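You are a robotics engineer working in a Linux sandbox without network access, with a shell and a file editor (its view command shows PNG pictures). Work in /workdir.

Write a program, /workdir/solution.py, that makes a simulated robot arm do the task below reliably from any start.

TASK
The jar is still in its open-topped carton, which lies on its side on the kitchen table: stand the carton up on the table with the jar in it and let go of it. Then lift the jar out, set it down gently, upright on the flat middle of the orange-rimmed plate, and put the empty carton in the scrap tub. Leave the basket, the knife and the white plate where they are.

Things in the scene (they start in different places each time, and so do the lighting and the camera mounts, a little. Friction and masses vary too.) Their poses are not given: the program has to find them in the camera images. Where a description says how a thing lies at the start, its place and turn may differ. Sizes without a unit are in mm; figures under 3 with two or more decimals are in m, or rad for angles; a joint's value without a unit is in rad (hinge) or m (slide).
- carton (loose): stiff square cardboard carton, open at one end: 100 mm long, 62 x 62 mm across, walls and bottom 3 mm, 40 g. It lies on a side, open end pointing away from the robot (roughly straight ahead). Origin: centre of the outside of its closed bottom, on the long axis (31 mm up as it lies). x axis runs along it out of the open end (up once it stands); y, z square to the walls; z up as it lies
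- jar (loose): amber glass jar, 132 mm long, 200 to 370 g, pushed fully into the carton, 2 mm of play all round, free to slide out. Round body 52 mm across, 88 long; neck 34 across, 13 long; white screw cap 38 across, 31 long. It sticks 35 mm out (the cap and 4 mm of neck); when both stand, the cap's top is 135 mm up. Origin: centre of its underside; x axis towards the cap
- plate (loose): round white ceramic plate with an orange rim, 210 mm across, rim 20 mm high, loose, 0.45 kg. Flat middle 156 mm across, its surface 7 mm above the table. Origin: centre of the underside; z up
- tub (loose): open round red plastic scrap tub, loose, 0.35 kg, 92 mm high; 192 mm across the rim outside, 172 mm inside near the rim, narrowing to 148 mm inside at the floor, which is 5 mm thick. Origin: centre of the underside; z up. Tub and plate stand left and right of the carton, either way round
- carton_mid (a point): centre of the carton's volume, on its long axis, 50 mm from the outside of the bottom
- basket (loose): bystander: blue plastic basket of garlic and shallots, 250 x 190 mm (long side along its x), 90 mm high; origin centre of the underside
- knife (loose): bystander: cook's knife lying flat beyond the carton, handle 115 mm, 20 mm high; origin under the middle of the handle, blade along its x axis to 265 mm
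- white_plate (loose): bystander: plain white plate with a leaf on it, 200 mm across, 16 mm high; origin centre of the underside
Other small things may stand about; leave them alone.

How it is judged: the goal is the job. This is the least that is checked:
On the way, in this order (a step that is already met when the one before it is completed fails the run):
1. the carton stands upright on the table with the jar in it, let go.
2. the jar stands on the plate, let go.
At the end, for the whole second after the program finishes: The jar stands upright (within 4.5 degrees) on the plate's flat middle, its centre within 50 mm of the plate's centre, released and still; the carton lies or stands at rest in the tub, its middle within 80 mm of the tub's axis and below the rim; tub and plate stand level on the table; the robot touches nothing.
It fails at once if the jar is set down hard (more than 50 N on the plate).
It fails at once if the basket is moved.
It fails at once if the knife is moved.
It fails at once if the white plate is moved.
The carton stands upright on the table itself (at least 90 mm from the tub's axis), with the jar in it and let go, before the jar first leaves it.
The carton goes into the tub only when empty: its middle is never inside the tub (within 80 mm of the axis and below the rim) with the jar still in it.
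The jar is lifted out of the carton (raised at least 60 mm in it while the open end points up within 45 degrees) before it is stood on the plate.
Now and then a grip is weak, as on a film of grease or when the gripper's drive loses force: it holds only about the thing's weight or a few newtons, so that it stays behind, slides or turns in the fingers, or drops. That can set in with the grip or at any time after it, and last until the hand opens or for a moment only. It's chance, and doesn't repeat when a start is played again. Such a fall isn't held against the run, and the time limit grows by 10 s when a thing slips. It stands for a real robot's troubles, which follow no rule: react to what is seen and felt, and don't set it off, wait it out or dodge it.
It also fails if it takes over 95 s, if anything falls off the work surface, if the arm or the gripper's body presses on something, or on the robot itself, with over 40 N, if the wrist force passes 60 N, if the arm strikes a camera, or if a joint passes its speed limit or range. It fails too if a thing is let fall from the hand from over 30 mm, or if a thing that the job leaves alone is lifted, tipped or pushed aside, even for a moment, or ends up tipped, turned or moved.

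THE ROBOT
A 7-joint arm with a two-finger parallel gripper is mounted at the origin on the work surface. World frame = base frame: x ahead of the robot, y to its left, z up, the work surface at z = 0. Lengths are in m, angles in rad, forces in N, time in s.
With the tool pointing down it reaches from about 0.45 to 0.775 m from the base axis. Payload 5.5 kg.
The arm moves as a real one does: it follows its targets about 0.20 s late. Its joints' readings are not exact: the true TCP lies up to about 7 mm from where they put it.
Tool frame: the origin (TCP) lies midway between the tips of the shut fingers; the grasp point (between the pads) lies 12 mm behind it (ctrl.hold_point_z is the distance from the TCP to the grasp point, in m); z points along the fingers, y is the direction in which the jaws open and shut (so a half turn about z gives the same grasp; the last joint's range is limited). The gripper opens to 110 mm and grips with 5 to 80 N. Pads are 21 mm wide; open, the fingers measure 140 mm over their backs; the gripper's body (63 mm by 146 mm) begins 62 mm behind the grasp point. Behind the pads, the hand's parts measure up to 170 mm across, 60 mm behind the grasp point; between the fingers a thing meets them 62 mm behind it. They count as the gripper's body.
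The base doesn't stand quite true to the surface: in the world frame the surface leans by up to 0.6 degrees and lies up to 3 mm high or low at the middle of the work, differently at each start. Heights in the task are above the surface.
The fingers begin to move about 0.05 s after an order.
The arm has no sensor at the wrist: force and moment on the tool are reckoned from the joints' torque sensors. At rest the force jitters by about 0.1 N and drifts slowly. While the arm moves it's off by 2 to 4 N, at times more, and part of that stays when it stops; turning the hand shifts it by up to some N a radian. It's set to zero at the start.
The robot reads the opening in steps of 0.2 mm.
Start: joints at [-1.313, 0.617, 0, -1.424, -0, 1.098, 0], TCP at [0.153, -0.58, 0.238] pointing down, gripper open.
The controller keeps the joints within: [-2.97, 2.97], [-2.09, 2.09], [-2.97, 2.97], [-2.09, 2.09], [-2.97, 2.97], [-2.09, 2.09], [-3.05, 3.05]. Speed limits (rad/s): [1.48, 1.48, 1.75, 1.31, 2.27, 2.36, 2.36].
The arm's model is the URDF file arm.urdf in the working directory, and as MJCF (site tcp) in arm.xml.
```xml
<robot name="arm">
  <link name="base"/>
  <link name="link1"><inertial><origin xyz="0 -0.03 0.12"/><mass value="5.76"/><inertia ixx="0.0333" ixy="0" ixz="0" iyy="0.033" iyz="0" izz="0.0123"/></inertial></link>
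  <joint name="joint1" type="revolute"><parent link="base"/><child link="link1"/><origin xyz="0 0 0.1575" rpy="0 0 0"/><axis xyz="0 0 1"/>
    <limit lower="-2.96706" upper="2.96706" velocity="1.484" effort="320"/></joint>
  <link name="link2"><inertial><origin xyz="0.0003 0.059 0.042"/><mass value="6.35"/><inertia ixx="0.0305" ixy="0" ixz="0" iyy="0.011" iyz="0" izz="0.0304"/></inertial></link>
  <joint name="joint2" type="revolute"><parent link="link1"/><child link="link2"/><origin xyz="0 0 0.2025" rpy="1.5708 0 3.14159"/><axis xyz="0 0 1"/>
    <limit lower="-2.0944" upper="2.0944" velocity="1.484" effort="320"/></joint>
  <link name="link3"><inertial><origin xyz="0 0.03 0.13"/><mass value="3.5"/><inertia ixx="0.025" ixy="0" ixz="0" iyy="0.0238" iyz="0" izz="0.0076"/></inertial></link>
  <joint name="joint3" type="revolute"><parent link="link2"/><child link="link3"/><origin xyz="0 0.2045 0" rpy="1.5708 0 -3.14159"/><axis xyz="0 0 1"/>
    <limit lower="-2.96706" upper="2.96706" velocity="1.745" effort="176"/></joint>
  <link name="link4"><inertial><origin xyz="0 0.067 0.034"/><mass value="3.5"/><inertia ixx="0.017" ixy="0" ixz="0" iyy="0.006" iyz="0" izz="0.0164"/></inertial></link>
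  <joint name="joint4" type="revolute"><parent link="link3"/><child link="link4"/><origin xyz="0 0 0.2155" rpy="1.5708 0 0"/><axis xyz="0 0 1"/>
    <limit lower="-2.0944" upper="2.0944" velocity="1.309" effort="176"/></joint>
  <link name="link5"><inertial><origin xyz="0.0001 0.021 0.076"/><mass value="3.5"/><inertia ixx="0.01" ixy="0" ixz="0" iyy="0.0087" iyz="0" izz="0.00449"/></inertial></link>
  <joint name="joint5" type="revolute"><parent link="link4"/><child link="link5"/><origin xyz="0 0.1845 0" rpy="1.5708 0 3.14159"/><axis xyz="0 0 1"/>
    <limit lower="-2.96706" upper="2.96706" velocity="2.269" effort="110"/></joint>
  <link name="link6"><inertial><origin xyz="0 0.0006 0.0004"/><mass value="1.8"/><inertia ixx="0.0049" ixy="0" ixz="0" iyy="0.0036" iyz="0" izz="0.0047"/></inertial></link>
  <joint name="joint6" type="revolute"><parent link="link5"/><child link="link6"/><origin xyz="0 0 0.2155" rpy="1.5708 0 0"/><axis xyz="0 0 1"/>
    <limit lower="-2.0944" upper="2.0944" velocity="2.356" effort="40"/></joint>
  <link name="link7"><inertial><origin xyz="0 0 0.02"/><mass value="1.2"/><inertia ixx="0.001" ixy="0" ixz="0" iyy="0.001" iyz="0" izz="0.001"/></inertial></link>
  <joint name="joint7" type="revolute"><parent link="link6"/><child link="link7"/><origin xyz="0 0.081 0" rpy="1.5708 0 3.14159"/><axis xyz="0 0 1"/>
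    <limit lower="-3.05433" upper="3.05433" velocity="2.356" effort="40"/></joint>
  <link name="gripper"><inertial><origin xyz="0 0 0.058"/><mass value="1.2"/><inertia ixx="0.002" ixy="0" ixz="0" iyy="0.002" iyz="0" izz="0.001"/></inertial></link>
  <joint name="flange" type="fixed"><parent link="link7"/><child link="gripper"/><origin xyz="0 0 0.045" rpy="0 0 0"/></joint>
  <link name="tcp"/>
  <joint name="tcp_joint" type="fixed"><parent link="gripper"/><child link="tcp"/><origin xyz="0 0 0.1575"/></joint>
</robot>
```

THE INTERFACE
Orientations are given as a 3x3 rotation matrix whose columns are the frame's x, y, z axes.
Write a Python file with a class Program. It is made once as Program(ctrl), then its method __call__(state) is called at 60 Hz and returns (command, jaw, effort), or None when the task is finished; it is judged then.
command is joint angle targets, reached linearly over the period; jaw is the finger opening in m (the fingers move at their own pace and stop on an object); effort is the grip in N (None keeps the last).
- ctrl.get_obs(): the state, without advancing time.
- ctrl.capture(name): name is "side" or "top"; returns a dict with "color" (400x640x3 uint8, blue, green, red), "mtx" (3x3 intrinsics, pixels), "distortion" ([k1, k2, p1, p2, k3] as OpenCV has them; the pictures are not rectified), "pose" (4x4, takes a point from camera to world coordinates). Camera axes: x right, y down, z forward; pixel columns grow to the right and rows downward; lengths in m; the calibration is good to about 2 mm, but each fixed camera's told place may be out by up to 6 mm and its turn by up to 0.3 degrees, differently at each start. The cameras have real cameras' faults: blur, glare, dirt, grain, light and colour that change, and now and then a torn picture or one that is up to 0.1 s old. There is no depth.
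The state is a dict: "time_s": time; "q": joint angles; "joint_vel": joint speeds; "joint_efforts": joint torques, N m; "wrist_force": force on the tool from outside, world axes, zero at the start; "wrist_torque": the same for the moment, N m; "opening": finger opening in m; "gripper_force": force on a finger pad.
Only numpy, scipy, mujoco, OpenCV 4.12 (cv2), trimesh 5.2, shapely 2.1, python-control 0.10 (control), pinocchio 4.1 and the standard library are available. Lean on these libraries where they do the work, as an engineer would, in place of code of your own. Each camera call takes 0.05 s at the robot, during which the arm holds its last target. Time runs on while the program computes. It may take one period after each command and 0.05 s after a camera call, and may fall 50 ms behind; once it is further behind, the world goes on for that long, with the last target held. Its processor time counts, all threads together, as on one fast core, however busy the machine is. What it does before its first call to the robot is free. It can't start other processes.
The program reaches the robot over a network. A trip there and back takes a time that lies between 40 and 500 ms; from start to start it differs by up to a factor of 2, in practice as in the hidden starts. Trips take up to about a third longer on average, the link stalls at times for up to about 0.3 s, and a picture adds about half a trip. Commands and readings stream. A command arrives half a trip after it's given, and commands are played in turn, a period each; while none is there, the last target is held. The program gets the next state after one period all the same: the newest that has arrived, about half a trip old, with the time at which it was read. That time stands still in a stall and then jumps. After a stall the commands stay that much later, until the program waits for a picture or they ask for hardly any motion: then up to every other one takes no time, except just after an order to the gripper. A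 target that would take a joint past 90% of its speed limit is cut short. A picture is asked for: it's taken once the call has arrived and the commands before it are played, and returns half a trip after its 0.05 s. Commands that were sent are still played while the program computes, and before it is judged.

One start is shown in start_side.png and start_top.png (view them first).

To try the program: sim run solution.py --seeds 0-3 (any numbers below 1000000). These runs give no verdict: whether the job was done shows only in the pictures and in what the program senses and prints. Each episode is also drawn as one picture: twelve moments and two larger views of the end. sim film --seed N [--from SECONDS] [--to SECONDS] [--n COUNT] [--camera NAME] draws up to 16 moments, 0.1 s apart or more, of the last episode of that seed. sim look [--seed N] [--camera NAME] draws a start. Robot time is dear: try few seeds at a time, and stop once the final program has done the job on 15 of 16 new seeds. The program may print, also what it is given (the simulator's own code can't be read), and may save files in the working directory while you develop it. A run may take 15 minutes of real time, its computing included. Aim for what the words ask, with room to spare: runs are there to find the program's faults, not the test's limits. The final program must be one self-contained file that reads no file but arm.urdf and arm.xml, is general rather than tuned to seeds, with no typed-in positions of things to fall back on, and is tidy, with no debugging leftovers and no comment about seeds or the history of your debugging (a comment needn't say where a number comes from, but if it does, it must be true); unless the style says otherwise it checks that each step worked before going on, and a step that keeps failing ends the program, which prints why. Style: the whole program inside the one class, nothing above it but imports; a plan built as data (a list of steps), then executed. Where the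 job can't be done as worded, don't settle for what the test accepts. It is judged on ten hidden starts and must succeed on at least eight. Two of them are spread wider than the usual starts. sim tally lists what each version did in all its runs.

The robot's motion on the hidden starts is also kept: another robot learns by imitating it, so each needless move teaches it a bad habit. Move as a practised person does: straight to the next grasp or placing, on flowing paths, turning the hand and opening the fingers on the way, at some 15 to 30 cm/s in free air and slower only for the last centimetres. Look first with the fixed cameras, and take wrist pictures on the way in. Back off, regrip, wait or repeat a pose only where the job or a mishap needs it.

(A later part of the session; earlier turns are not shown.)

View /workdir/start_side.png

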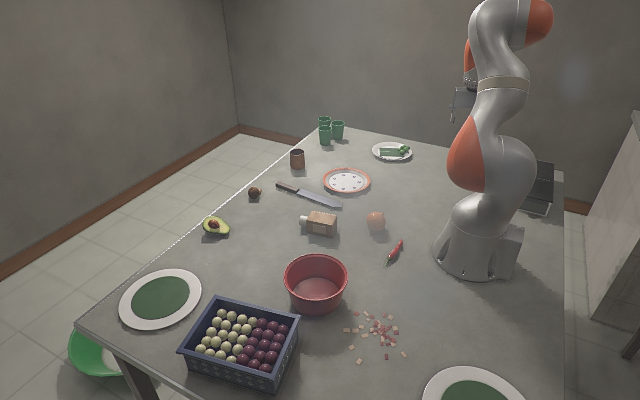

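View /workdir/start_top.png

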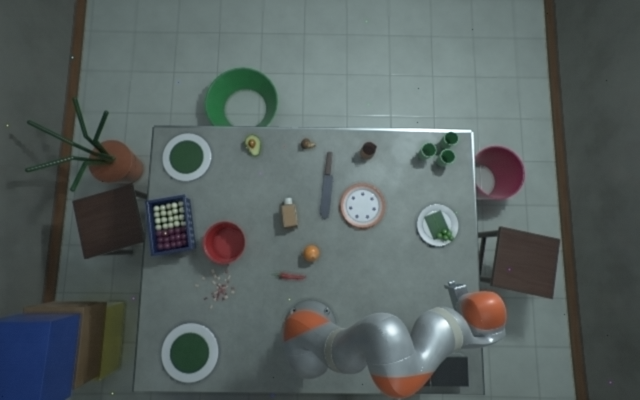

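```bash
cd /workdir; cp solution.py dev/v1.py; cat > solution.py <<'E'
from collections import Counter, deque
from itertools import product
from types import SimpleNamespace

import cv2
import mujoco
import numpy as np
from scipy.optimize import minimize


class Program:
    """Stands the carton up, lifts the jar onto the plate and puts the empty carton in the tub.

    A hand pose is (x, y, z, yaw, tilt): the grasp point, the heading of the plane the fingers
    swing in (the jaws close across it), and how far they lean from straight down towards that heading.
    A thing's place is (x, y, yaw, pitch): the point on its axis MIDDLE from its bottom, the heading
    of that axis and its pitch (0 lying, UP standing).
    """

    class Mishap(Exception):
        """An action did not have the result it should have had."""

    RATE = 60
    TRIES = 4
    JOINT_RANGE = np.array([2.97, 2.09, 2.97, 2.09, 2.97, 2.09, 3.05])
    JOINT_SPEED = np.array([1.48, 1.48, 1.75, 1.31, 2.27, 2.36, 2.36])
    TRAVEL, APPROACH, CREEP, TURN = 0.28, 0.13, 0.012, 1.0    # m/s, m/s, m/s, rad/s
    TOUCH_FORCE = 5.0

    UP = np.pi / 2
    MIDDLE = 0.05
    LENGTH = {"carton": 0.100, "jar": 0.132}
    WIDTH = {"carton": 0.062, "jar": 0.052}
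    CARTON_FLOOR = 0.003
    PLATE = SimpleNamespace(radius=0.105, rim=0.020, floor=0.007, allowed=0.042)
    TUB = SimpleNamespace(radius=0.096, rim=0.092, floor=0.005, allowed=0.070)

    # height: of the grasp point over the thing's underside; along: its distance from the thing's bottom.
    # The efforts are low enough for a thing to slide in the pads before it presses hard on anything.
    GRIPS = {
        "packed carton": SimpleNamespace(width=0.062, gap=0.110, effort=16.0, height=0.040, along=0.072),
        "lying jar": SimpleNamespace(width=0.052, gap=0.080, effort=22.0, height=0.031, along=0.064),
        "cap": SimpleNamespace(width=0.038, gap=0.085, effort=20.0, height=0.121),
        "standing carton": SimpleNamespace(width=0.062, gap=0.100, effort=9.0, height=0.078),
        "lying carton": SimpleNamespace(width=0.062, gap=0.100, effort=9.0, height=0.045),
    }

    CARD, GLASS, CAP, SEEN = range(4)    # channels of a view's evidence
    CELL = 0.005                         # size of a cell in the maps of the table

    def __init__(self, ctrl):
        self.plan = [
            {"name": "find the things",
             "done": lambda: self.up_to_date,
             "actions": [(self._survey,)]},
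            {"name": "stand the carton up",
             "done": lambda: not self.packed or self._stands("carton"),
             "actions": [(self._grasp_to_turn, "carton", "packed carton"), (self._turn_upright,),
                         (self._check_upright, "carton"), (self._release,)]},
            {"name": "stand the jar up if it has fallen",
             "done": lambda: self._stands("jar"),
             "actions": [(self._grasp_to_turn, "jar", "lying jar"), (self._turn_upright,),
                         (self._check_upright, "jar"), (self._release,)]},
            {"name": "put the jar on the plate",
             "done": lambda: not self.packed and self._within("jar", self.plate, self.PLATE.allowed),
             "actions": [(self._grasp_from_above, "jar"), (self._carry_to, "jar", "plate"),
                         (self._release,), (self._check_jar_on_plate,)]},
            {"name": "put the carton in the tub",
             "done": lambda: self._within("carton", self.tub, self.TUB.allowed),
             "actions": [(self._grasp_from_above, "carton"), (self._carry_to, "carton", "tub"),
                         (self._release,), (self._withdraw,), (self._check_carton_in_tub,)]},
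        ]

        self.model = mujoco.MjModel.from_xml_path("arm.xml")
        self.data = mujoco.MjData(self.model)
        self.grid = np.stack(np.meshgrid(np.arange(0.2, 0.92, self.CELL), np.arange(-0.65, 0.65, self.CELL),
                                         indexing="ij"), -1)
        box = [(self.CARD, np.array(list(product((0, 0.1), (-0.031, 0.031), (-0.031, 0.031)))))]
        cap = [(self.CAP, self._cylinder(0.104, 0.135, 0.019))]
        jar = [(self.GLASS, self._cylinder(0, 0.088, 0.026)), (self.CAP, self._cylinder(0.101, 0.132, 0.019))]
        self.shapes = {"carton": box, "jar": jar, "packed carton": box + cap}

        self.place = {}              # where the carton and the jar are believed to be
        self.plate = self.tub = None
        self.packed = True           # the jar is in the carton
        self.carton_stood = False
        self.up_to_date = False
        self.table = 0.0             # height of the table as the arm finds it
        self.shift = {"top": np.zeros(3), "side": np.zeros(3)}    # corrections to the cameras' told places
        self.background = {}         # each camera's view of the scene without carton and jar
        self.views = []
        self.grip = self.turn_legs = None

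        self.ctrl = ctrl
        self.state = self.q = self.pose = None
        self.jaw, self.effort = 0.11, None
        self.forces = deque(maxlen=36)
        self.stale_ticks = 0
        self.commands = self._execute()

    def __call__(self, state):
        stale = self.state is not None and state["time_s"] == self.state["time_s"]
        self.stale_ticks = self.stale_ticks + 1 if stale else 0
        self.state = state
        self.forces.append(state["wrist_force"][2])
        return next(self.commands, None)

    def _execute(self):
        """Does the first step of the plan that is not done yet, until none is left."""
        self.q = np.array(self.state["q"])
        self.pose = self._hand_pose(self.q, self._azimuth(self._forward(self.q)[0]))
        failures = Counter()
        while step := next((step for step in self.plan if not step["done"]()), None):
            if not self.packed and not self.carton_stood:
                print("Stopping: the jar came out before the carton had been stood up.")
                return
            try:
                for action, *arguments in step["actions"]:
                    yield from action(*arguments) or ()
            except self.Mishap as mishap:
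                print(f"{self.state['time_s']:.1f} s, {step['name']}: {mishap}")
                failures[step["name"]] += 1
                if failures[step["name"]] == self.TRIES:
                    print(f"Stopping: could not {step['name']} in {self.TRIES} tries.")
                    return
                self.up_to_date = False
        print("Done: the jar stands on the plate and the carton is in the tub.")

    # ------------------------------------------------------------------ actions

    def _survey(self):
        if self.background:
            yield from self._stand_aside()
            self._find_again()
        else:
            self._find_at_start()
        self.up_to_date = True

    def _stand_aside(self):
        """Opens the hand and takes the arm to the right of the work, out of both cameras' way."""
        self.grip = None
        self.jaw = max(self.jaw, 0.1)
        azimuth = max(min(self._azimuth(place) for place in self.place.values()) - 0.65, -1.3)
        if self._azimuth(self.pose) > azimuth + 0.01:
            yield from self._wait(0.3)
            height = max(self.pose[2], 0.2)
            yield from self._move([(np.r_[self.pose[:2], height, self.pose[3:]], self.TRAVEL),
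                                   (np.r_[0.56 * self._unit(azimuth), height, azimuth, 0], self.TRAVEL)])
        yield from self._wait(0.3)

    def _grasp_to_turn(self, name, grip_name):
        """Grasps a lying thing with the hand leaning so that a quarter turn will stand it on a free spot."""
        grip, place = self.GRIPS[grip_name], self.place[name]
        point = place[:2] + (grip.along - self.MIDDLE) * self._unit(place[2])
        height = self._support(point) + grip.height
        spot = self._free_spot(name, point)
        offset = grip.height - self.WIDTH[name] / 2
        steepest = np.clip(np.arcsin(np.clip((0.745 - np.hypot(*point)) / 0.27, 0, 1)), 0.4, self.UP / 2)

        def options():
            for swivel, lean, side in product((0, 0.5, -0.5), (steepest, 0.4), (1, -1)):
                half_turn = np.pi if side < 0 else 0
                heading = self._azimuth(spot) + swivel
                start = np.r_[point, height, self._facing(place[2] + half_turn, point), -side * lean]
                end = np.r_[spot - offset * self._unit(heading), self.table + grip.along,
                            self._facing(heading + half_turn, spot), side * (self.UP - lean)]
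                if max(abs(pose[3] - self._azimuth(pose)) for pose in (start, end)) > 2.8:
                    continue
                lifted, midway = start + [0, 0, 0.03, 0, side * 0.12], (start + end) / 2
                midway[2] = self.table + np.hypot(grip.along, grip.height) + 0.028
                turn = [(lifted, self.APPROACH), (midway, self.TRAVEL)] + self._landing(end, 0.028, 0.012)
                yield self._reach(start, creep=name == "jar"), turn

        reach, self.turn_legs = self._best_option(options(), name, grip)
        self.jaw = grip.gap
        yield from self._move(reach, touch_below=height + 0.015 if name == "jar" else None)
        yield from self._close(grip)

    def _turn_upright(self):
        yield from self._move(self.turn_legs, touch_below=self.table + self.grip.along + 0.024)

    def _check_upright(self, name):
        """Looks at the thing just set down, before letting go, in case it has turned in the fingers."""
        shape = self.shapes["packed carton" if name == "carton" else name]
        side = np.sign(self.pose[4])
        heading = self.pose[3] + (np.pi if side < 0 else 0)
        ahead = self._unit(heading)
        felt = self.pose[:2] + (self.grip.height - self.WIDTH[name] / 2) * ahead
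        self._look("top")
        cap = [part for part in shape if part[0] == self.CAP]
        seen, _ = self._fit(cap, np.r_[felt, heading, self.UP], (0, 1))
        if self._agreement(cap, seen) < 0.2 or np.linalg.norm(seen[:2] - felt) > 0.018:
            self._look()
            lever = self.grip.along - self.MIDDLE
            starts = [np.r_[felt - lever * np.cos(pitch) * ahead, heading, pitch] for pitch in (0.3, 0.9, 1.5)]
            seen, _ = max((self._fit(shape, start, (0, 1, 3)) for start in starts), key=lambda fit: fit[1])
            if abs(seen[3] - self.UP) > 0.25:
                yield from self._level_out(seen[3], side)
                raise self.Mishap(f"the {name} turned in the fingers, to {np.degrees(seen[3]):.0f} degrees")

        # The touchdown came `early` by the table's height less the cameras' error along the heading,
        # and the thing is seen `beyond` its felt place by minus their sum: that gives both.
        early, beyond = self.pose[2] - self.grip.along, (seen[:2] - felt) @ ahead
        spot = felt + (beyond + np.clip(-(early + beyond) / 2, -0.008, 0.008)) * ahead
        if not self.carton_stood:
            self.table = np.clip((early - beyond) / 2, -0.005, 0.005)
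            self._shift_cameras(np.clip(spot - seen[:2], -0.012, 0.012))
        self.place[name] = self.place["jar"] = np.r_[spot, heading, self.UP]
        self.carton_stood = True

    def _level_out(self, pitch, side):
        """Puts down a thing held at a slant: upright if the hand can lean that far, else lying."""
        upright = abs(self.pose[4]) + self.UP - pitch < 1.2
        goal = self.pose + [0, 0, 0, 0, side * (self.UP * upright - pitch)]
        goal[2] = self.table + (self.grip.along if upright else self.grip.height - 0.004)
        clear = self.pose[2] + 0.015 - goal[2]
        lifted = self.pose + [0, 0, 0.015, 0, 0]
        yield from self._move([(lifted, self.APPROACH)] + self._landing(goal, max(clear, 0.02), 0.015),
                              touch_below=goal[2] + 0.03)
        yield from self._release()

    def _grasp_from_above(self, name):
        place = self.place[name]
        grip = self.GRIPS["cap" if name == "jar" else "standing carton" if self._stands(name) else "lying carton"]
        height = self._support(place) + grip.height + (self.CARTON_FLOOR if self.packed else 0)
        present = self.pose[3] - self._azimuth(self.pose) + self._azimuth(place)
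        turns = np.arange(0, 2 * np.pi, self.UP if self._stands(name) else np.pi)
        yaws = [self._facing((present if name == "jar" else place[2]) + turn, place) for turn in turns]
        goals = [np.r_[place[:2], height, yaw, 0] for yaw in sorted(yaws, key=lambda yaw: abs(yaw - present))]
        astride = np.linalg.norm(self.pose[:2] - place[:2]) < 0.04 and self.pose[2] < height
        options = (([(goal, self.TRAVEL)] if astride else self._reach(goal), []) for goal in goals)
        reach, _ = self._best_option(options, name, grip)
        self.jaw = grip.gap
        yield from self._move(reach)
        yield from self._close(grip)

    def _carry_to(self, name, target):
        spot, floor = (self.plate, self.PLATE.floor) if target == "plate" else (self.tub, self.TUB.floor)
        turn = self._azimuth(spot) - self._azimuth(self.pose)
        goal = np.r_[spot, self.table + floor + self.grip.height, self.pose[3] + turn, 0]
        landing = self._landing(goal, 0.035, 0.008)
        route = self._route(landing[0][0], self.grip.height + 0.015, self.WIDTH[name] * 0.7, name)
        yield from self._move(route + landing[1:], touch_below=goal[2] + 0.03)
        self.place[name] = np.r_[spot, self.place[name][2] + turn, self.place[name][3]]
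        self.packed = False

    def _close(self, grip):
        """Closes the fingers and checks, by width and force, that they hold what they should."""
        yield from self._wait(0.15)
        for _ in range(2):
            self.jaw, self.effort = 0.0, grip.effort
            firm = yield from self._wait(1.2, lambda: self.state["gripper_force"] > 0.8 * grip.effort
                                         and self.state["opening"] < grip.width + 0.003)
            if abs(self.state["opening"] - grip.width) > 0.005:
                raise self.Mishap(f"the fingers closed to {1000 * self.state['opening']:.0f} mm")
            self.grip = grip
            if firm:
                return
            yield from self._release()
        raise self.Mishap("the grip has no force")

    def _release(self):
        width, self.grip = self.grip.width, None
        self.jaw = width + 0.028
        if not (yield from self._wait(1.5, lambda: self.state["opening"] > width + 0.004)):
            raise self.Mishap("the fingers did not open")

    def _withdraw(self):
        yield from self._move([(np.r_[self.pose[:2], 0.2, self.pose[3:]], self.TRAVEL)])
        yield from self._wait(0.15)

    def _check_jar_on_plate(self):
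        """Confirms the jar, and finds the carton afresh, as taking the jar out may have shifted it."""
        self._confirm(self._jar_in_place, "the jar is not seen standing on the plate")
        if not self._within("carton", self.tub, self.TUB.allowed):
            self._update_carton()

    def _check_carton_in_tub(self):
        self._confirm(lambda: self._score(self.shapes["carton"], self.place["carton"]) > 4e-4,
                      "the carton is not seen in the tub")
        if not self._jar_in_place():
            self._confirm(self._jar_in_place, "the jar is no longer seen on the plate")

    def _confirm(self, test, complaint):
        """Looks and tests; a second look tells a bad picture from a mishap."""
        for _ in range(2):
            self._look()
            if test():
                return
        raise self.Mishap(complaint)

    # ------------------------------------------------------------------ what is where

    def _stands(self, name):
        return self.place[name][3] > self.UP / 2

    def _within(self, name, centre, radius):
        return np.linalg.norm(self.place[name][:2] - centre) < radius

    def _support(self, point):
        """Height of the surface that a thing at this point rests on."""
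        on_plate = np.linalg.norm(point[:2] - self.plate) < self.PLATE.radius
        return self.table + (self.PLATE.floor if on_plate else 0)

    def _obstacles(self, without=None):
        """Upright cylinders (centre, radius, top) round the tub, the carton and the jar."""
        found = [(self.tub, self.TUB.radius, self.TUB.rim)]
        for name in self.place.keys() - {without}:
            radius, top = ((self.WIDTH[name] * 0.7, self.LENGTH[name]) if self._stands(name)
                           else (self.LENGTH[name] * 0.6, self.WIDTH[name]))
            found.append((self.place[name][:2], radius, top + self._support(self.place[name])))
        return found

    def _free_spot(self, name, point):
        """A bare patch of table near `point`, far enough out for the hand to lean away from the base."""
        top = self.views[0]
        tones = self._on_table(top, top.tones, 0)
        local = cv2.medianBlur(np.clip(tones * 100 + 128, 0, 255).astype(np.uint8), 31) / 100 - 1.28
        busy = np.any(np.abs(tones - local) > (0.13, 0.08, 0.06), -1) | (tones[..., 1] > 0.3)
        busy |= self._on_table(top, top.evidence, 0)[..., self.SEEN] < 0.5
        busy |= np.linalg.norm(self.grid - self.plate, axis=-1) < self.PLATE.radius
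        itself = self._mask(top, self.shapes["packed carton" if self.packed else name], self.place[name], 5)
        busy &= self._on_table(top, itself, 0) == 0
        free = cv2.medianBlur((~busy).astype(np.uint8), 3)
        lack = np.maximum(0.07 - self.CELL * cv2.distanceTransform(free, cv2.DIST_L2, 5), 0)

        radius = np.linalg.norm(self.grid, axis=-1)
        spots = self.grid[(radius > 0.64) & (radius < 0.71)]
        cost = np.linalg.norm(spots - point, axis=1)
        for share, weight in ((1, 8), (0.75, 1), (0.5, 1)):
            cells = np.round((point + share * (spots - point) - self.grid[0, 0]) / self.CELL).astype(int)
            cost += weight * lack[tuple(np.clip(cells, 0, np.array(lack.shape) - 1).T)]
        for centre, size, _ in self._obstacles("jar" if self.packed else name):
            if not np.array_equal(centre, self.place[name][:2]):
                for share in (1, 0.85):
                    cost += 8 * np.maximum(size + 0.11 - np.linalg.norm(share * spots - centre, axis=1), 0)
        return spots[np.argmin(cost)]

    # ------------------------------------------------------------------ finding things

    def _find_at_start(self):
        self._look()
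        top = self.views[0]
        red = self._on_table(top, top.tones, self.TUB.rim - 0.007)[..., 1]
        self.tub, tub_match = self._peak(self._ring_mean(np.clip(red, 0, 0.6), 0, 0.094)
                                         - 0.5 * self._ring_mean(np.clip(red, 0, 0.6), 0.1, 0.115))
        light, red, _ = cv2.split(self._on_table(top, top.tones, self.PLATE.rim))
        red = np.clip(red, -0.05, 0.2)
        self.plate, plate_match = self._peak(
            self._ring_mean(red, 0.092, 0.105) - self._ring_mean(red, 0, 0.08)
            + 0.3 * (self._ring_mean(light, 0, 0.075) - self._ring_mean(light, 0.108, 0.12)))
        if tub_match < 0.25 or plate_match < 0.12:
            raise self.Mishap("the tub or the plate is not seen")

        # Each camera is off in its own way: fit the carton in each, and meet where the sight lines do.
        rough = self._locate("carton")
        fits = [self._fit(self.shapes["carton"], rough, (0, 1, 2), [view])[0] for view in self.views]
        if np.linalg.norm(fits[0][:2] - fits[1][:2]) > 0.03:
            raise self.Mishap("the cameras disagree about the carton")
        rays = [np.r_[rough[:2], 0] - view.pose[:3, 3] for view in self.views]
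        weights = [np.eye(2) - np.outer(ray[:2], ray[:2]) / (ray @ ray) for ray in rays]
        point = np.linalg.solve(sum(weights), sum(weight @ fit[:2] for weight, fit in zip(weights, fits)))
        yaw = (fits[0][2] + fits[1][2]) / 2
        if self._unit(yaw) @ point < 0:    # the open end points away from the robot
            yaw += np.pi
        self.place = dict.fromkeys(("carton", "jar"), np.r_[point, yaw, rough[3]])
        for view, fit in zip(self.views, fits):
            self.shift[view.name][:2] = point - fit[:2]
            view.pose[:2, 3] += point - fit[:2]
            covered = self._mask(view, self.shapes["packed carton"], self.place["carton"], 7) > 0
            tones, evidence = view.tones.copy(), view.evidence.copy()
            tones[covered], evidence[covered] = np.outer(view.ambient[covered], (1, 0, 0)), -1
            self.background[view.name] = SimpleNamespace(tones=tones, evidence=evidence)

    def _find_again(self):
        """Finds carton and jar wherever they have got to, once two looks in a row agree."""
        before = None
        for _ in range(8):
            self._look()
            carton = self._locate("carton")
            ends = [carton, carton + [0, 0, np.pi, 0]]
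            cap, top = self.shapes["packed carton"][1:], self.views[:1]
            ends = [self._fit(cap, end, (0, 1), top)[0] if carton[3] else end for end in ends]
            end = max(ends, key=lambda end: self._agreement(cap, end, top))
            packed = self._agreement(cap, end, top) > 0.2 and np.linalg.norm(end[:2] - carton[:2]) < 0.015
            if packed:
                carton[2], jar = end[2], end
            else:
                for view in self.views:
                    view.evidence[self._mask(view, self.shapes["carton"], carton, 3) > 0] = 0
                jar = self._locate("jar")
            if before is not None and np.abs(np.r_[carton[:2], jar[:2]] - before).max() < 0.006:
                self.place, self.packed = {"carton": carton, "jar": jar}, packed
                self.carton_stood |= packed and self._stands("carton")
                return
            before = np.r_[carton[:2], jar[:2]]
        raise self.Mishap("the things do not come to rest")

    def _update_carton(self):
        """Keeps the place known by feel unless the cameras show that the carton has left it."""
        seen, felt = self._locate("carton"), self.place["carton"]
        if seen[3] != felt[3] or np.linalg.norm(seen[:2] - felt[:2]) > 0.012:
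            self.place["carton"] = seen

    def _jar_in_place(self):
        body = self.shapes["jar"][:1]
        return self._agreement(body, self._fit(body, self.place["jar"], (0, 1))[0]) > -0.2

    def _locate(self, name):
        """Searches the whole table for the place, lying or standing, that best explains the pictures."""
        shape = self.shapes[name]
        likely = sum(self._ring_mean(self._on_table(view, view.evidence, 0.04)[..., shape[0][0]], 0, 0.03)
                     for view in self.views)
        points = []
        for _ in range(2):
            points.append(self._peak(likely)[0])
            likely[np.linalg.norm(self.grid - points[-1], axis=-1) < 0.06] = -np.inf
        lying = np.arange(0, np.pi if name == "carton" else 2 * np.pi, np.pi / 6)
        fits = []
        for pitch, yaws in ((0, lying), (self.UP, (0, 0.5, 1))):
            start = max((np.r_[point, yaw, pitch] for point in points for yaw in yaws),
                        key=lambda place: self._score(shape, place))
            fits.append(self._fit(shape, start, (0, 1, 2)))
        place, score = max(fits, key=lambda fit: fit[1])
        if score < 1e-3:
            raise self.Mishap(f"the {name} is not seen")
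        return place

    def _fit(self, shape, start, free, views=None):
        """Adjusts the `free` entries of a place until the shape's outline fits; returns (place, score)."""
        steps = np.diag([0.01, 0.01, 0.2, 0.2])[list(free)]
        simplex = np.r_[np.zeros((1, len(free))), np.eye(len(free))]
        result = minimize(lambda x: -self._score(shape, start + x @ steps, views), simplex[0], method="Nelder-Mead",
                          options={"initial_simplex": simplex, "xatol": 0.05, "fatol": np.inf, "maxfev": 70})
        return start + result.x @ steps, -result.fun

    def _score(self, shape, place, views=None):
        return self._overlap(shape, place, views)[0]

    def _agreement(self, shape, place, views=None):
        """From -1 to 1: how much of the outline in sight has the right colour; 0 if it is hidden."""
        score, area = self._overlap(shape, place, views)
        return score / (area + 1e-4)

    def _overlap(self, shape, place, views):
        """Evidence summed over the outline, and the area of it in sight, both in square metres."""
        total = np.zeros(2)
        for view, (channel, points) in product(views or self.views, self._posed(shape, place)):
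            hull = cv2.convexHull(self._project(view, points))[:, 0]
            low, high = np.maximum(hull.min(0) - 1, 0).astype(int), np.maximum(hull.max(0) + 2, 0).astype(int)
            patch = view.evidence[low[1]:high[1], low[0]:high[0]]
            if patch.size:
                fine = np.zeros((4 * patch.shape[0], 4 * patch.shape[1]), np.uint8)
                cv2.fillConvexPoly(fine, (((hull - low) * 4 + 1.5) * 16).astype(np.int32), 255, shift=4)
                cover = cv2.resize(fine, patch.shape[1::-1], interpolation=cv2.INTER_AREA).ravel()
                pixel = (points[0] - view.pose[:3, 3]) @ view.pose[:3, 2] / view.mtx[0, 0]
                total += (cover @ patch.reshape(-1, 4))[[channel, self.SEEN]] * pixel ** 2 / 255
        return total

    def _posed(self, shape, place):
        """The shape's parts in the world, its lowest point on the table."""
        rotation = self._rotation(place[2], place[3])
        parts = [(channel, (points - (self.MIDDLE, 0, 0)) @ rotation.T) for channel, points in shape]
        lowest = min(points[:, 2].min() for _, points in parts)
        height = self.MIDDLE if place[3] == self.UP else 0.031 if shape[0][0] == self.CAP else -lowest
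        return [(channel, points + (place[0], place[1], height)) for channel, points in parts]

    @staticmethod
    def _cylinder(start, end, radius):
        angles = np.arange(12) * np.pi / 6
        return np.array([(x, radius * np.cos(a), radius * np.sin(a)) for x in (start, end) for a in angles])

    # ------------------------------------------------------------------ pictures

    def _look(self, *names):
        pictures = {name: self.ctrl.capture(name) for name in names or ("top", "side")}
        self.views = [self._view(name, picture) for name, picture in pictures.items()]

    def _view(self, name, picture):
        """Turns a picture into evidence, from -1 to 1 per pixel, for cardboard, amber glass and the cap."""
        view = SimpleNamespace(name=name, mtx=np.asarray(picture["mtx"]), pose=np.array(picture["pose"], float),
                               distortion=np.ravel(picture["distortion"]))
        view.pose[:3, 3] += self.shift[name]

        # Log colour ratios, taken relative to the table's, hardly change with exposure and lighting.
        smooth = cv2.GaussianBlur(picture["color"].astype(np.float32), (0, 0), 0.7)
        blue, green, red = cv2.split(cv2.log(smooth + 8))
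        tones = cv2.merge([green, red - green, green - blue])
        sample = self.grid[20:120:4, 40:-40:4]
        pixels = self._project(view, np.dstack([sample, np.zeros(sample.shape[:2])]))
        view.tones = tones - np.median(cv2.remap(tones, pixels, None, cv2.INTER_NEAREST), (0, 1))
        light, red, yellow = cv2.split(view.tones)
        coarse = cv2.medianBlur(np.clip(light[::2, ::2] * 80 + 160, 0, 255).astype(np.uint8), 13)
        view.ambient = cv2.resize(coarse, light.shape[::-1]).astype(np.float32) / 80 - 2

        def ramp(value, zero, one):
            return np.clip((value - zero) / (one - zero), 0, 1)

        card = (ramp(yellow, 0.02, 0.18) * ramp(yellow, 0.42, 0.32)
                * ramp(red, -0.08, -0.02) * ramp(red - yellow, 0.16, 0.06))
        cap = ramp(light - view.ambient, -0.2, 0.3) * ramp(np.abs(red) + np.abs(yellow), 0.35, 0.2)
        glass = np.zeros_like(card)
        if name in self.background:    # what was there at the start is neither carton nor jar
            before = self.background[name]
            card *= 0.75 - 0.25 * before.evidence[..., self.CARD]
            cap -= np.maximum(before.evidence[..., self.CAP], 0) / 2
            lighter, redder, yellower = cv2.split(view.tones - before.tones)
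            glass = ramp(lighter, -0.05, -0.3) * (0.45 + 0.55 * ramp(redder + yellower, 0.06, 0.2))
        in_sight = np.where((red > 0.5) | self._arm_mask(view, light.shape), 0, 1).astype(np.float32)
        view.evidence = cv2.merge([(2 * part - 1) * in_sight for part in (card, glass, cap)] + [in_sight])
        return view

    def _arm_mask(self, view, size):
        """The pixels that the arm and the gripper's body hide."""
        mask = np.zeros(size, np.uint8)
        point, rotation = self._forward(self.q)
        joints = [self.data.body(link).xpos.copy() for link in ("link2", "link4", "link6", "gripper")]
        radii = (0.11, 0.1, 0.085, 0.05)
        for centre, radius in zip(*(np.concatenate([np.linspace(a, b, 6) for a, b in zip(row, row[1:])])
                                    for row in (joints, radii))):
            depth = (centre - view.pose[:3, 3]) @ view.pose[:3, 2]
            cv2.circle(mask, self._project(view, centre).astype(int), int(radius * view.mtx[0, 0] / depth), 1, -1)
        body = point + np.array(list(product((-0.032, 0.032), (-0.075, 0.075), (-0.06, -0.145)))) @ rotation.T
        cv2.fillConvexPoly(mask, cv2.convexHull(self._project(view, body).astype(np.int32)), 1)
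        return mask > 0

    def _mask(self, view, shape, place, margin):
        """The pixels that a thing covers, grown by a kernel `margin` pixels wide."""
        mask = np.zeros(view.tones.shape[:2], np.uint8)
        for _, points in self._posed(shape, place):
            cv2.fillConvexPoly(mask, cv2.convexHull(np.round(self._project(view, points)).astype(np.int32)), 1)
        return cv2.dilate(mask, np.ones((margin, margin), np.uint8))

    def _shift_cameras(self, offset):
        for shift in self.shift.values():
            shift[:2] += offset
        self.plate, self.tub = self.plate + offset, self.tub + offset

    @staticmethod
    def _project(view, points):
        local = (points - view.pose[:3, 3]) @ view.pose[:3, :3]
        flat = local[..., :2] / local[..., 2:]
        r2 = np.sum(flat * flat, -1, keepdims=True)
        k1, k2, _, _, k3 = view.distortion
        bent = flat * (1 + r2 * (k1 + r2 * (k2 + r2 * k3)))
        return (bent * view.mtx.diagonal()[:2] + view.mtx[:2, 2]).astype(np.float32)

    def _on_table(self, view, image, height):
        """Resamples an image onto the map of the table, at a height above it."""
        pixels = self._project(view, np.dstack([self.grid, np.full(self.grid.shape[:2], height)]))
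        return cv2.remap(image, pixels, None, cv2.INTER_LINEAR)

    def _ring_mean(self, table_map, inner, outer):
        cells = int(outer / self.CELL)
        distance = self.CELL * np.hypot(*np.mgrid[-cells:cells + 1, -cells:cells + 1])
        ring = ((distance >= inner) & (distance <= outer)).astype(np.float32)
        return cv2.filter2D(table_map, -1, ring / ring.sum())

    def _peak(self, table_map):
        cell = np.unravel_index(np.argmax(table_map), table_map.shape)
        return self.grid[cell], table_map[cell]

    # ------------------------------------------------------------------ paths: lists of (pose, speed) legs

    def _reach(self, goal, creep=False):
        """Legs that bring the open fingers over a grasp and down onto it."""
        above = goal + [0, 0, 0.05, 0, 0]
        legs = self._route(above, self.ctrl.hold_point_z + 0.003, 0.06)
        if creep:
            return legs + [(goal + [0, 0, 0.014, 0, 0], 0.06), (goal, self.CREEP)]
        return legs + [(goal, self.APPROACH)]

    def _landing(self, goal, height, doubt):
        """Legs down from `height` over a resting pose, creeping through the band where contact is due."""
        return [(goal + [0, 0, rise, 0, 0], speed)
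                for rise, speed in ((height, self.TRAVEL), (doubt, 0.06), (-0.012, self.CREEP))]

    def _route(self, goal, hang, radius, carried=None):
        """Legs to `goal` like a string pulled taut over what is in the way.

        `hang` and `radius` say how far the load, or the fingers, reach below and round the grasp point.
        """
        line = self._between(self.pose, goal, 30)
        height = line[:, 2].copy()
        for centre, size, top in self._obstacles(carried):
            near = np.linalg.norm(line[:, :2] - centre, axis=1) < size + radius + 0.015
            height[near] = np.maximum(height[near], top + hang + 0.022)
        outline = np.c_[np.r_[np.arange(len(line)), len(line) / 2], np.r_[height, -1]]
        corners = np.sort(cv2.convexHull(outline.astype(np.float32), returnPoints=False).ravel())[:-1]
        return [(np.r_[line[i, :2], height[i], line[i, 3:]], self.TRAVEL) for i in corners] + [(goal, self.TRAVEL)]

    def _best_option(self, options, name, grip):
        """The first (reach, onward) pair of paths that the arm can follow with room round the hand."""
        others = [(centre, size, top) for centre, size, top in self._obstacles(name)
                  if not np.allclose(centre, self.place[name][:2], atol=0.02)]
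        hand = np.array([(x, y, -0.06) for x in (-0.032, 0.032) for y in np.linspace(-0.08, 0.08, 5)]
                        + [(0, side * (grip.gap / 2 + 0.015), 0.012) for side in (-1, 1)])
        best, best_room = None, -0.01
        for reach, onward in options:
            samples = self._sample(reach + onward)
            if samples is None:
                continue
            points = np.concatenate([pose[:3] + hand @ self._hand_rotation(pose).T for pose in samples[1][:, 7:]])
            room = min(np.maximum(np.linalg.norm(points[:, :2] - centre, axis=1) - size, points[:, 2] - top).min()
                       for centre, size, top in others)
            if room > 0.01:
                return reach, onward
            if room > best_room:
                best, best_room = (reach, onward), room
        if best is None:
            raise self.Mishap(f"there is no way to grasp the {name}")
        return best

    def _sample(self, legs):
        """Times and rows of (joints, pose) along the legs, or None if the arm cannot follow them."""
        q, pose = self.q, self.pose
        times, rows = [0.0], [np.r_[q, pose]]
        for goal, speed in legs:
            count = int(max(np.linalg.norm((goal - pose)[:3]) / 0.02, np.abs(goal - pose)[3:].max() / 0.07)) + 1
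            for pose in self._between(pose, goal, count)[1:]:
                q, error = self._inverse(pose, q)
                if error > 0.003 or np.any(np.abs(q) > self.JOINT_RANGE - 0.03):
                    return None
                rows.append(np.r_[q, pose])
                step = np.abs(rows[-1] - rows[-2])
                times.append(times[-1] + max(np.linalg.norm(step[7:10]) / speed, np.linalg.norm(step[10:]) / self.TURN,
                                             np.max(step[:7] / self.JOINT_SPEED) / 0.7, 1e-4))
        return np.array(times), np.array(rows)

    def _between(self, start, end, count):
        """Poses from one to another along an arc about the base."""
        polar = np.linspace(*(np.r_[np.hypot(*pose[:2]), self._azimuth(pose), pose[2:]] for pose in (start, end)),
                            count + 1)
        return np.c_[polar[:, :1] * self._unit(polar[:, 1]).T, polar[:, 2:]]

    # ------------------------------------------------------------------ moving

    def _move(self, legs, touch_below=None):
        """Follows the legs in one smooth motion; below the height `touch_below` it stops on contact."""
        samples = self._sample(legs)
        if samples is None:
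            raise self.Mishap("the path is out of reach")
        times, rows = samples
        window = np.hanning(23)[1:-1]
        ticks = np.arange(1 - len(window), np.ceil(times[-1] * self.RATE) + len(window)) / self.RATE
        track = np.transpose([np.convolve(np.interp(ticks, times, column), window / window.sum(), "valid")
                              for column in rows.T])
        descent = np.argmax(track[:, 9]) + self.RATE // 3
        for index, row in enumerate(track):
            self.q, self.pose = row[:7], row[7:]
            yield self._command()
            if touch_below is not None and index > descent and self.pose[2] < touch_below:
                while self.stale_ticks > 4:    # the link has stalled: do not press on unfelt
                    yield self._command()
                if self._touching():
                    break
        else:
            if touch_below is None or not (yield from self._wait(0.3, self._touching)):
                return
        # The targets run ahead of the arm: draw them back to where the contact was felt.
        for self.q in np.linspace(self.q, self.state["q"], 4)[1:]:
            yield self._command()
        self.pose = self._hand_pose(self.q, self.pose[3])

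    def _touching(self):
        forces = np.array(self.forces)
        return forces[-2:].min() > np.median(forces[:-8]) + self.TOUCH_FORCE

    def _wait(self, seconds, until=lambda: False):
        for _ in range(round(seconds * self.RATE)):
            yield self._command()
            if until():
                return True
        return False

    def _command(self):
        if self.grip is not None and self.state["opening"] < self.grip.width / 2:
            self.grip = None
            raise self.Mishap("the load slipped out of the fingers")
        return self.q, self.jaw, self.effort

    # ------------------------------------------------------------------ kinematics

    def _forward(self, q):
        """The grasp point and the tool's rotation."""
        self.data.qpos[:] = q
        mujoco.mj_kinematics(self.model, self.data)
        rotation = self.data.site_xmat[0].reshape(3, 3).copy()
        return self.data.site_xpos[0] - self.ctrl.hold_point_z * rotation[:, 2], rotation

    def _inverse(self, pose, q):
        """Damped least squares from `q`; the spare joint is used to keep the elbow and forearm unrolled."""
        goal, jacobian = self._hand_rotation(pose), np.zeros((6, 7))
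        posture = 1e-5 * np.array([0, 0, 1, 0, 0.5, 0, 0])
        for _ in range(3):
            point, rotation = self._forward(q)
            mujoco.mj_comPos(self.model, self.data)
            mujoco.mj_jac(self.model, self.data, jacobian[:3], jacobian[3:], point, self.model.site_bodyid[0])
            jacobian[3:] *= 0.3
            error = np.concatenate([pose[:3] - point, 0.3 * cv2.Rodrigues(goal @ rotation.T)[0].ravel()])
            q = q + np.linalg.solve(jacobian.T @ jacobian + np.diag(posture + 3e-5), jacobian.T @ error - posture * q)
        return q, np.linalg.norm(error)

    def _hand_pose(self, q, near_yaw):
        point, rotation = self._forward(q)
        yaw = near_yaw + self._wrap(np.arctan2(-rotation[0, 1], rotation[1, 1]) - near_yaw)
        return np.r_[point, yaw, np.arctan2(rotation[:2, 2] @ self._unit(yaw), -rotation[2, 2])]

    def _hand_rotation(self, pose):
        return self._rotation(pose[3], pose[4] + np.pi)

    @staticmethod
    def _rotation(yaw, pitch):
        """The frame whose x axis has this heading and pitch, and whose y axis is level."""
        cy, sy, cp, sp = np.cos(yaw), np.sin(yaw), np.cos(pitch), np.sin(pitch)
        return np.array([[cp * cy, -sy, -sp * cy], [cp * sy, cy, -sp * sy], [sp, 0, cp]])

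    def _facing(self, yaw, point):
        """The same heading, counted within half a turn of the direction from the base to the point."""
        return self._azimuth(point) + self._wrap(yaw - self._azimuth(point))

    @staticmethod
    def _wrap(angle):
        return (angle + np.pi) % (2 * np.pi) - np.pi

    @staticmethod
    def _azimuth(point):
        return np.arctan2(point[1], point[0])

    @staticmethod
    def _unit(angle):
        return np.array([np.cos(angle), np.sin(angle)])
E
cat > dev/off.py <<'E'
import sys,pickle,glob,numpy as np,time,cv2
sys.path.insert(0,'.')
from solution import Program
np.set_printoptions(precision=3,suppress=True)
ims=[];Q0=np.array([-1.313,.617,0,-1.424,0,1.098,0])
def mk(o):
    class C:
        hold_point_z=.0125
        capture=staticmethod(lambda n:o[n])
    return Program(C)
def draw(p,v,pic,things):
    im=cv2.resize(pic,None,fx=3,fy=3,interpolation=cv2.INTER_CUBIC)
    for sh,pl in things:
        for _,pts in p._posed(p.shapes[sh],pl): cv2.polylines(im,[cv2.convexHull((p._project(v,pts)*3+1).astype('i4'))],True,(0,255,255))
    return im[360:870,600:1200] if v.name=='top' else im[400:910,720:1320]
if __name__=='__main__':
  for f in sorted(glob.glob('data/cap_*.pkl')):
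    o=dict(pickle.load(open(f,'rb'))[:2]);p=mk(o);t=time.process_time();p(dict(q=Q0,time_s=0,wrist_force=[0,0,0],opening=.11));print('%.2f'%(time.process_time()-t),p.place['carton'],p.tub,p.plate,p.turn_legs[-1][0],p.shift['top'])
    e=p.turn_legs[-1][0]
    ims.append(draw(p,p.views[0],o['top']['color'],[('packed carton',p.place['carton']),('carton',np.r_[e[:2]+.009*p._unit(e[3]),e[3],p.UP])]))
  ims.append(ims[0]*0)
  cv2.imwrite('/tmp/a.png',np.vstack([np.hstack(ims[i:i+3]) for i in (0,3,6)]))
  for id in ('49071166','49054333','49054348'):
    log,pics=pickle.load(open(glob.glob('data/run_*%s.pkl'%id)[0],'rb'))
    o={n:d for n,d,_,_ in pics[:2]};p=mk(o);p.q=Q0;p._find_at_start()
    o.update({n:d for n,d,_,_ in pics[2:4]});p.q=pics[2][3];p.pose=p._hand_pose(p.q,0);p.pose[2]=p._forward(log[pics[2][2]][0]['q'])[0][2];p.grip=p.GRIPS['packed carton']
    list(p._check_upright('carton'));print(p.pose,p.place['jar'],p.table,p.shift,len(p.views),p._agreement(p.shapes['packed carton'][1:],p.place['jar']))
    o.update({n:d for n,d,_,_ in pics[4:6]});p.q=pics[4][3];t=time.process_time();p._find_again();print('  ',p.place,p.packed,time.process_time()-t,p._agreement(p.shapes['jar'],p.place['jar']))
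    ims+= [draw(p,v,o[v.name]['color'],p.place.items()) for v in p.views]
  cv2.imwrite('/tmp/b.png',np.vstack([np.hstack(ims[9::2]),np.hstack(ims[10::2])]))
E
python dev/off.py
```

View /tmp/a.png

View /tmp/b.png

```text
0.14 [ 0.499 -0.022  0.298  0.   ] [ 0.565 -0.32 ] [0.375 0.37 ] [0.626 0.084 0.06  0.133 0.785] [-0.001 -0.003  0.   ]
0.13 [ 0.562 -0.101  0.098  0.   ] [0.42  0.415] [ 0.435 -0.28 ] [ 0.641 -0.108  0.06  -0.168  0.971] [0.002 0.001 0.   ]
0.13 [0.575 0.003 0.084 0.   ] [ 0.515 -0.38 ] [0.495 0.43 ] [0.632 0.04  0.06  0.57  0.992] [0.003 0.003 0.   ]
0.14 [ 0.484 -0.129  5.855  0.   ] [ 0.48 -0.38] [0.53 0.31] [ 0.621 -0.113  0.06  -0.181  0.785] [-0.003  0.001  0.   ]
0.17 [ 0.574  0.089 -0.037  0.   ] [ 0.44 -0.25] [0.515 0.36 ] [0.604 0.188 0.06  0.809 1.015] [0.002 0.001 0.   ]
0.18 [ 0.58  -0.094  5.879  0.   ] [ 0.46  -0.425] [0.535 0.29 ] [ 0.627 -0.083  0.06   0.375  1.04 ] [0.001 0.002 0.   ]
0.15 [0.476 0.065 0.136 0.   ] [ 0.48  -0.245] [0.535 0.385] [0.596 0.207 0.06  0.334 0.785] [ 0.003 -0.     0.   ]
0.15 [ 0.559 -0.041  5.799  0.   ] [0.405 0.44 ] [ 0.425 -0.27 ] [ 0.631 -0.03   0.06  -0.047  0.916] [0.004 0.002 0.   ]
[0.628 0.089 0.068 0.14  0.96 ] [0.637 0.09  0.14  1.571] 0.0008075284415909253 {'top': array([0.007, 0.002, 0.   ]), 'side': array([ 0.002, -0.001,  0.   ])} 1 0.7025420887706899
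   {'carton': array([0.635, 0.091, 0.296, 1.571]), 'jar': array([0.588, 0.217, 3.466, 0.   ])} False 0.2275004639999998 0.7137541794012867
[ 0.624 -0.112  0.061 -0.177  0.96 ] [ 0.638 -0.114 -0.177  1.571] -0.005 {'top': array([0.008, 0.002, 0.   ]), 'side': array([ 0.007, -0.005,  0.   ])} 1 0.6656340726809367
   {'carton': array([ 0.636, -0.113, -0.142,  1.571]), 'jar': array([0.589, 0.161, 0.267, 0.   ])} False 0.19894709399999977 0.5452330530540074
[0.63  0.079 0.071 0.124 0.785] [0.639 0.08  0.124 1.571] 0.0003768584178276196 {'top': array([0.004, 0.004, 0.   ]), 'side': array([-0.003,  0.006,  0.   ])} 1 0.6736974280402727
   {'carton': array([0.636, 0.078, 0.18 , 1.571]), 'jar': array([0.6  , 0.224, 3.496, 0.   ])} False 0.22075005299999972 0.6908348291266831
```

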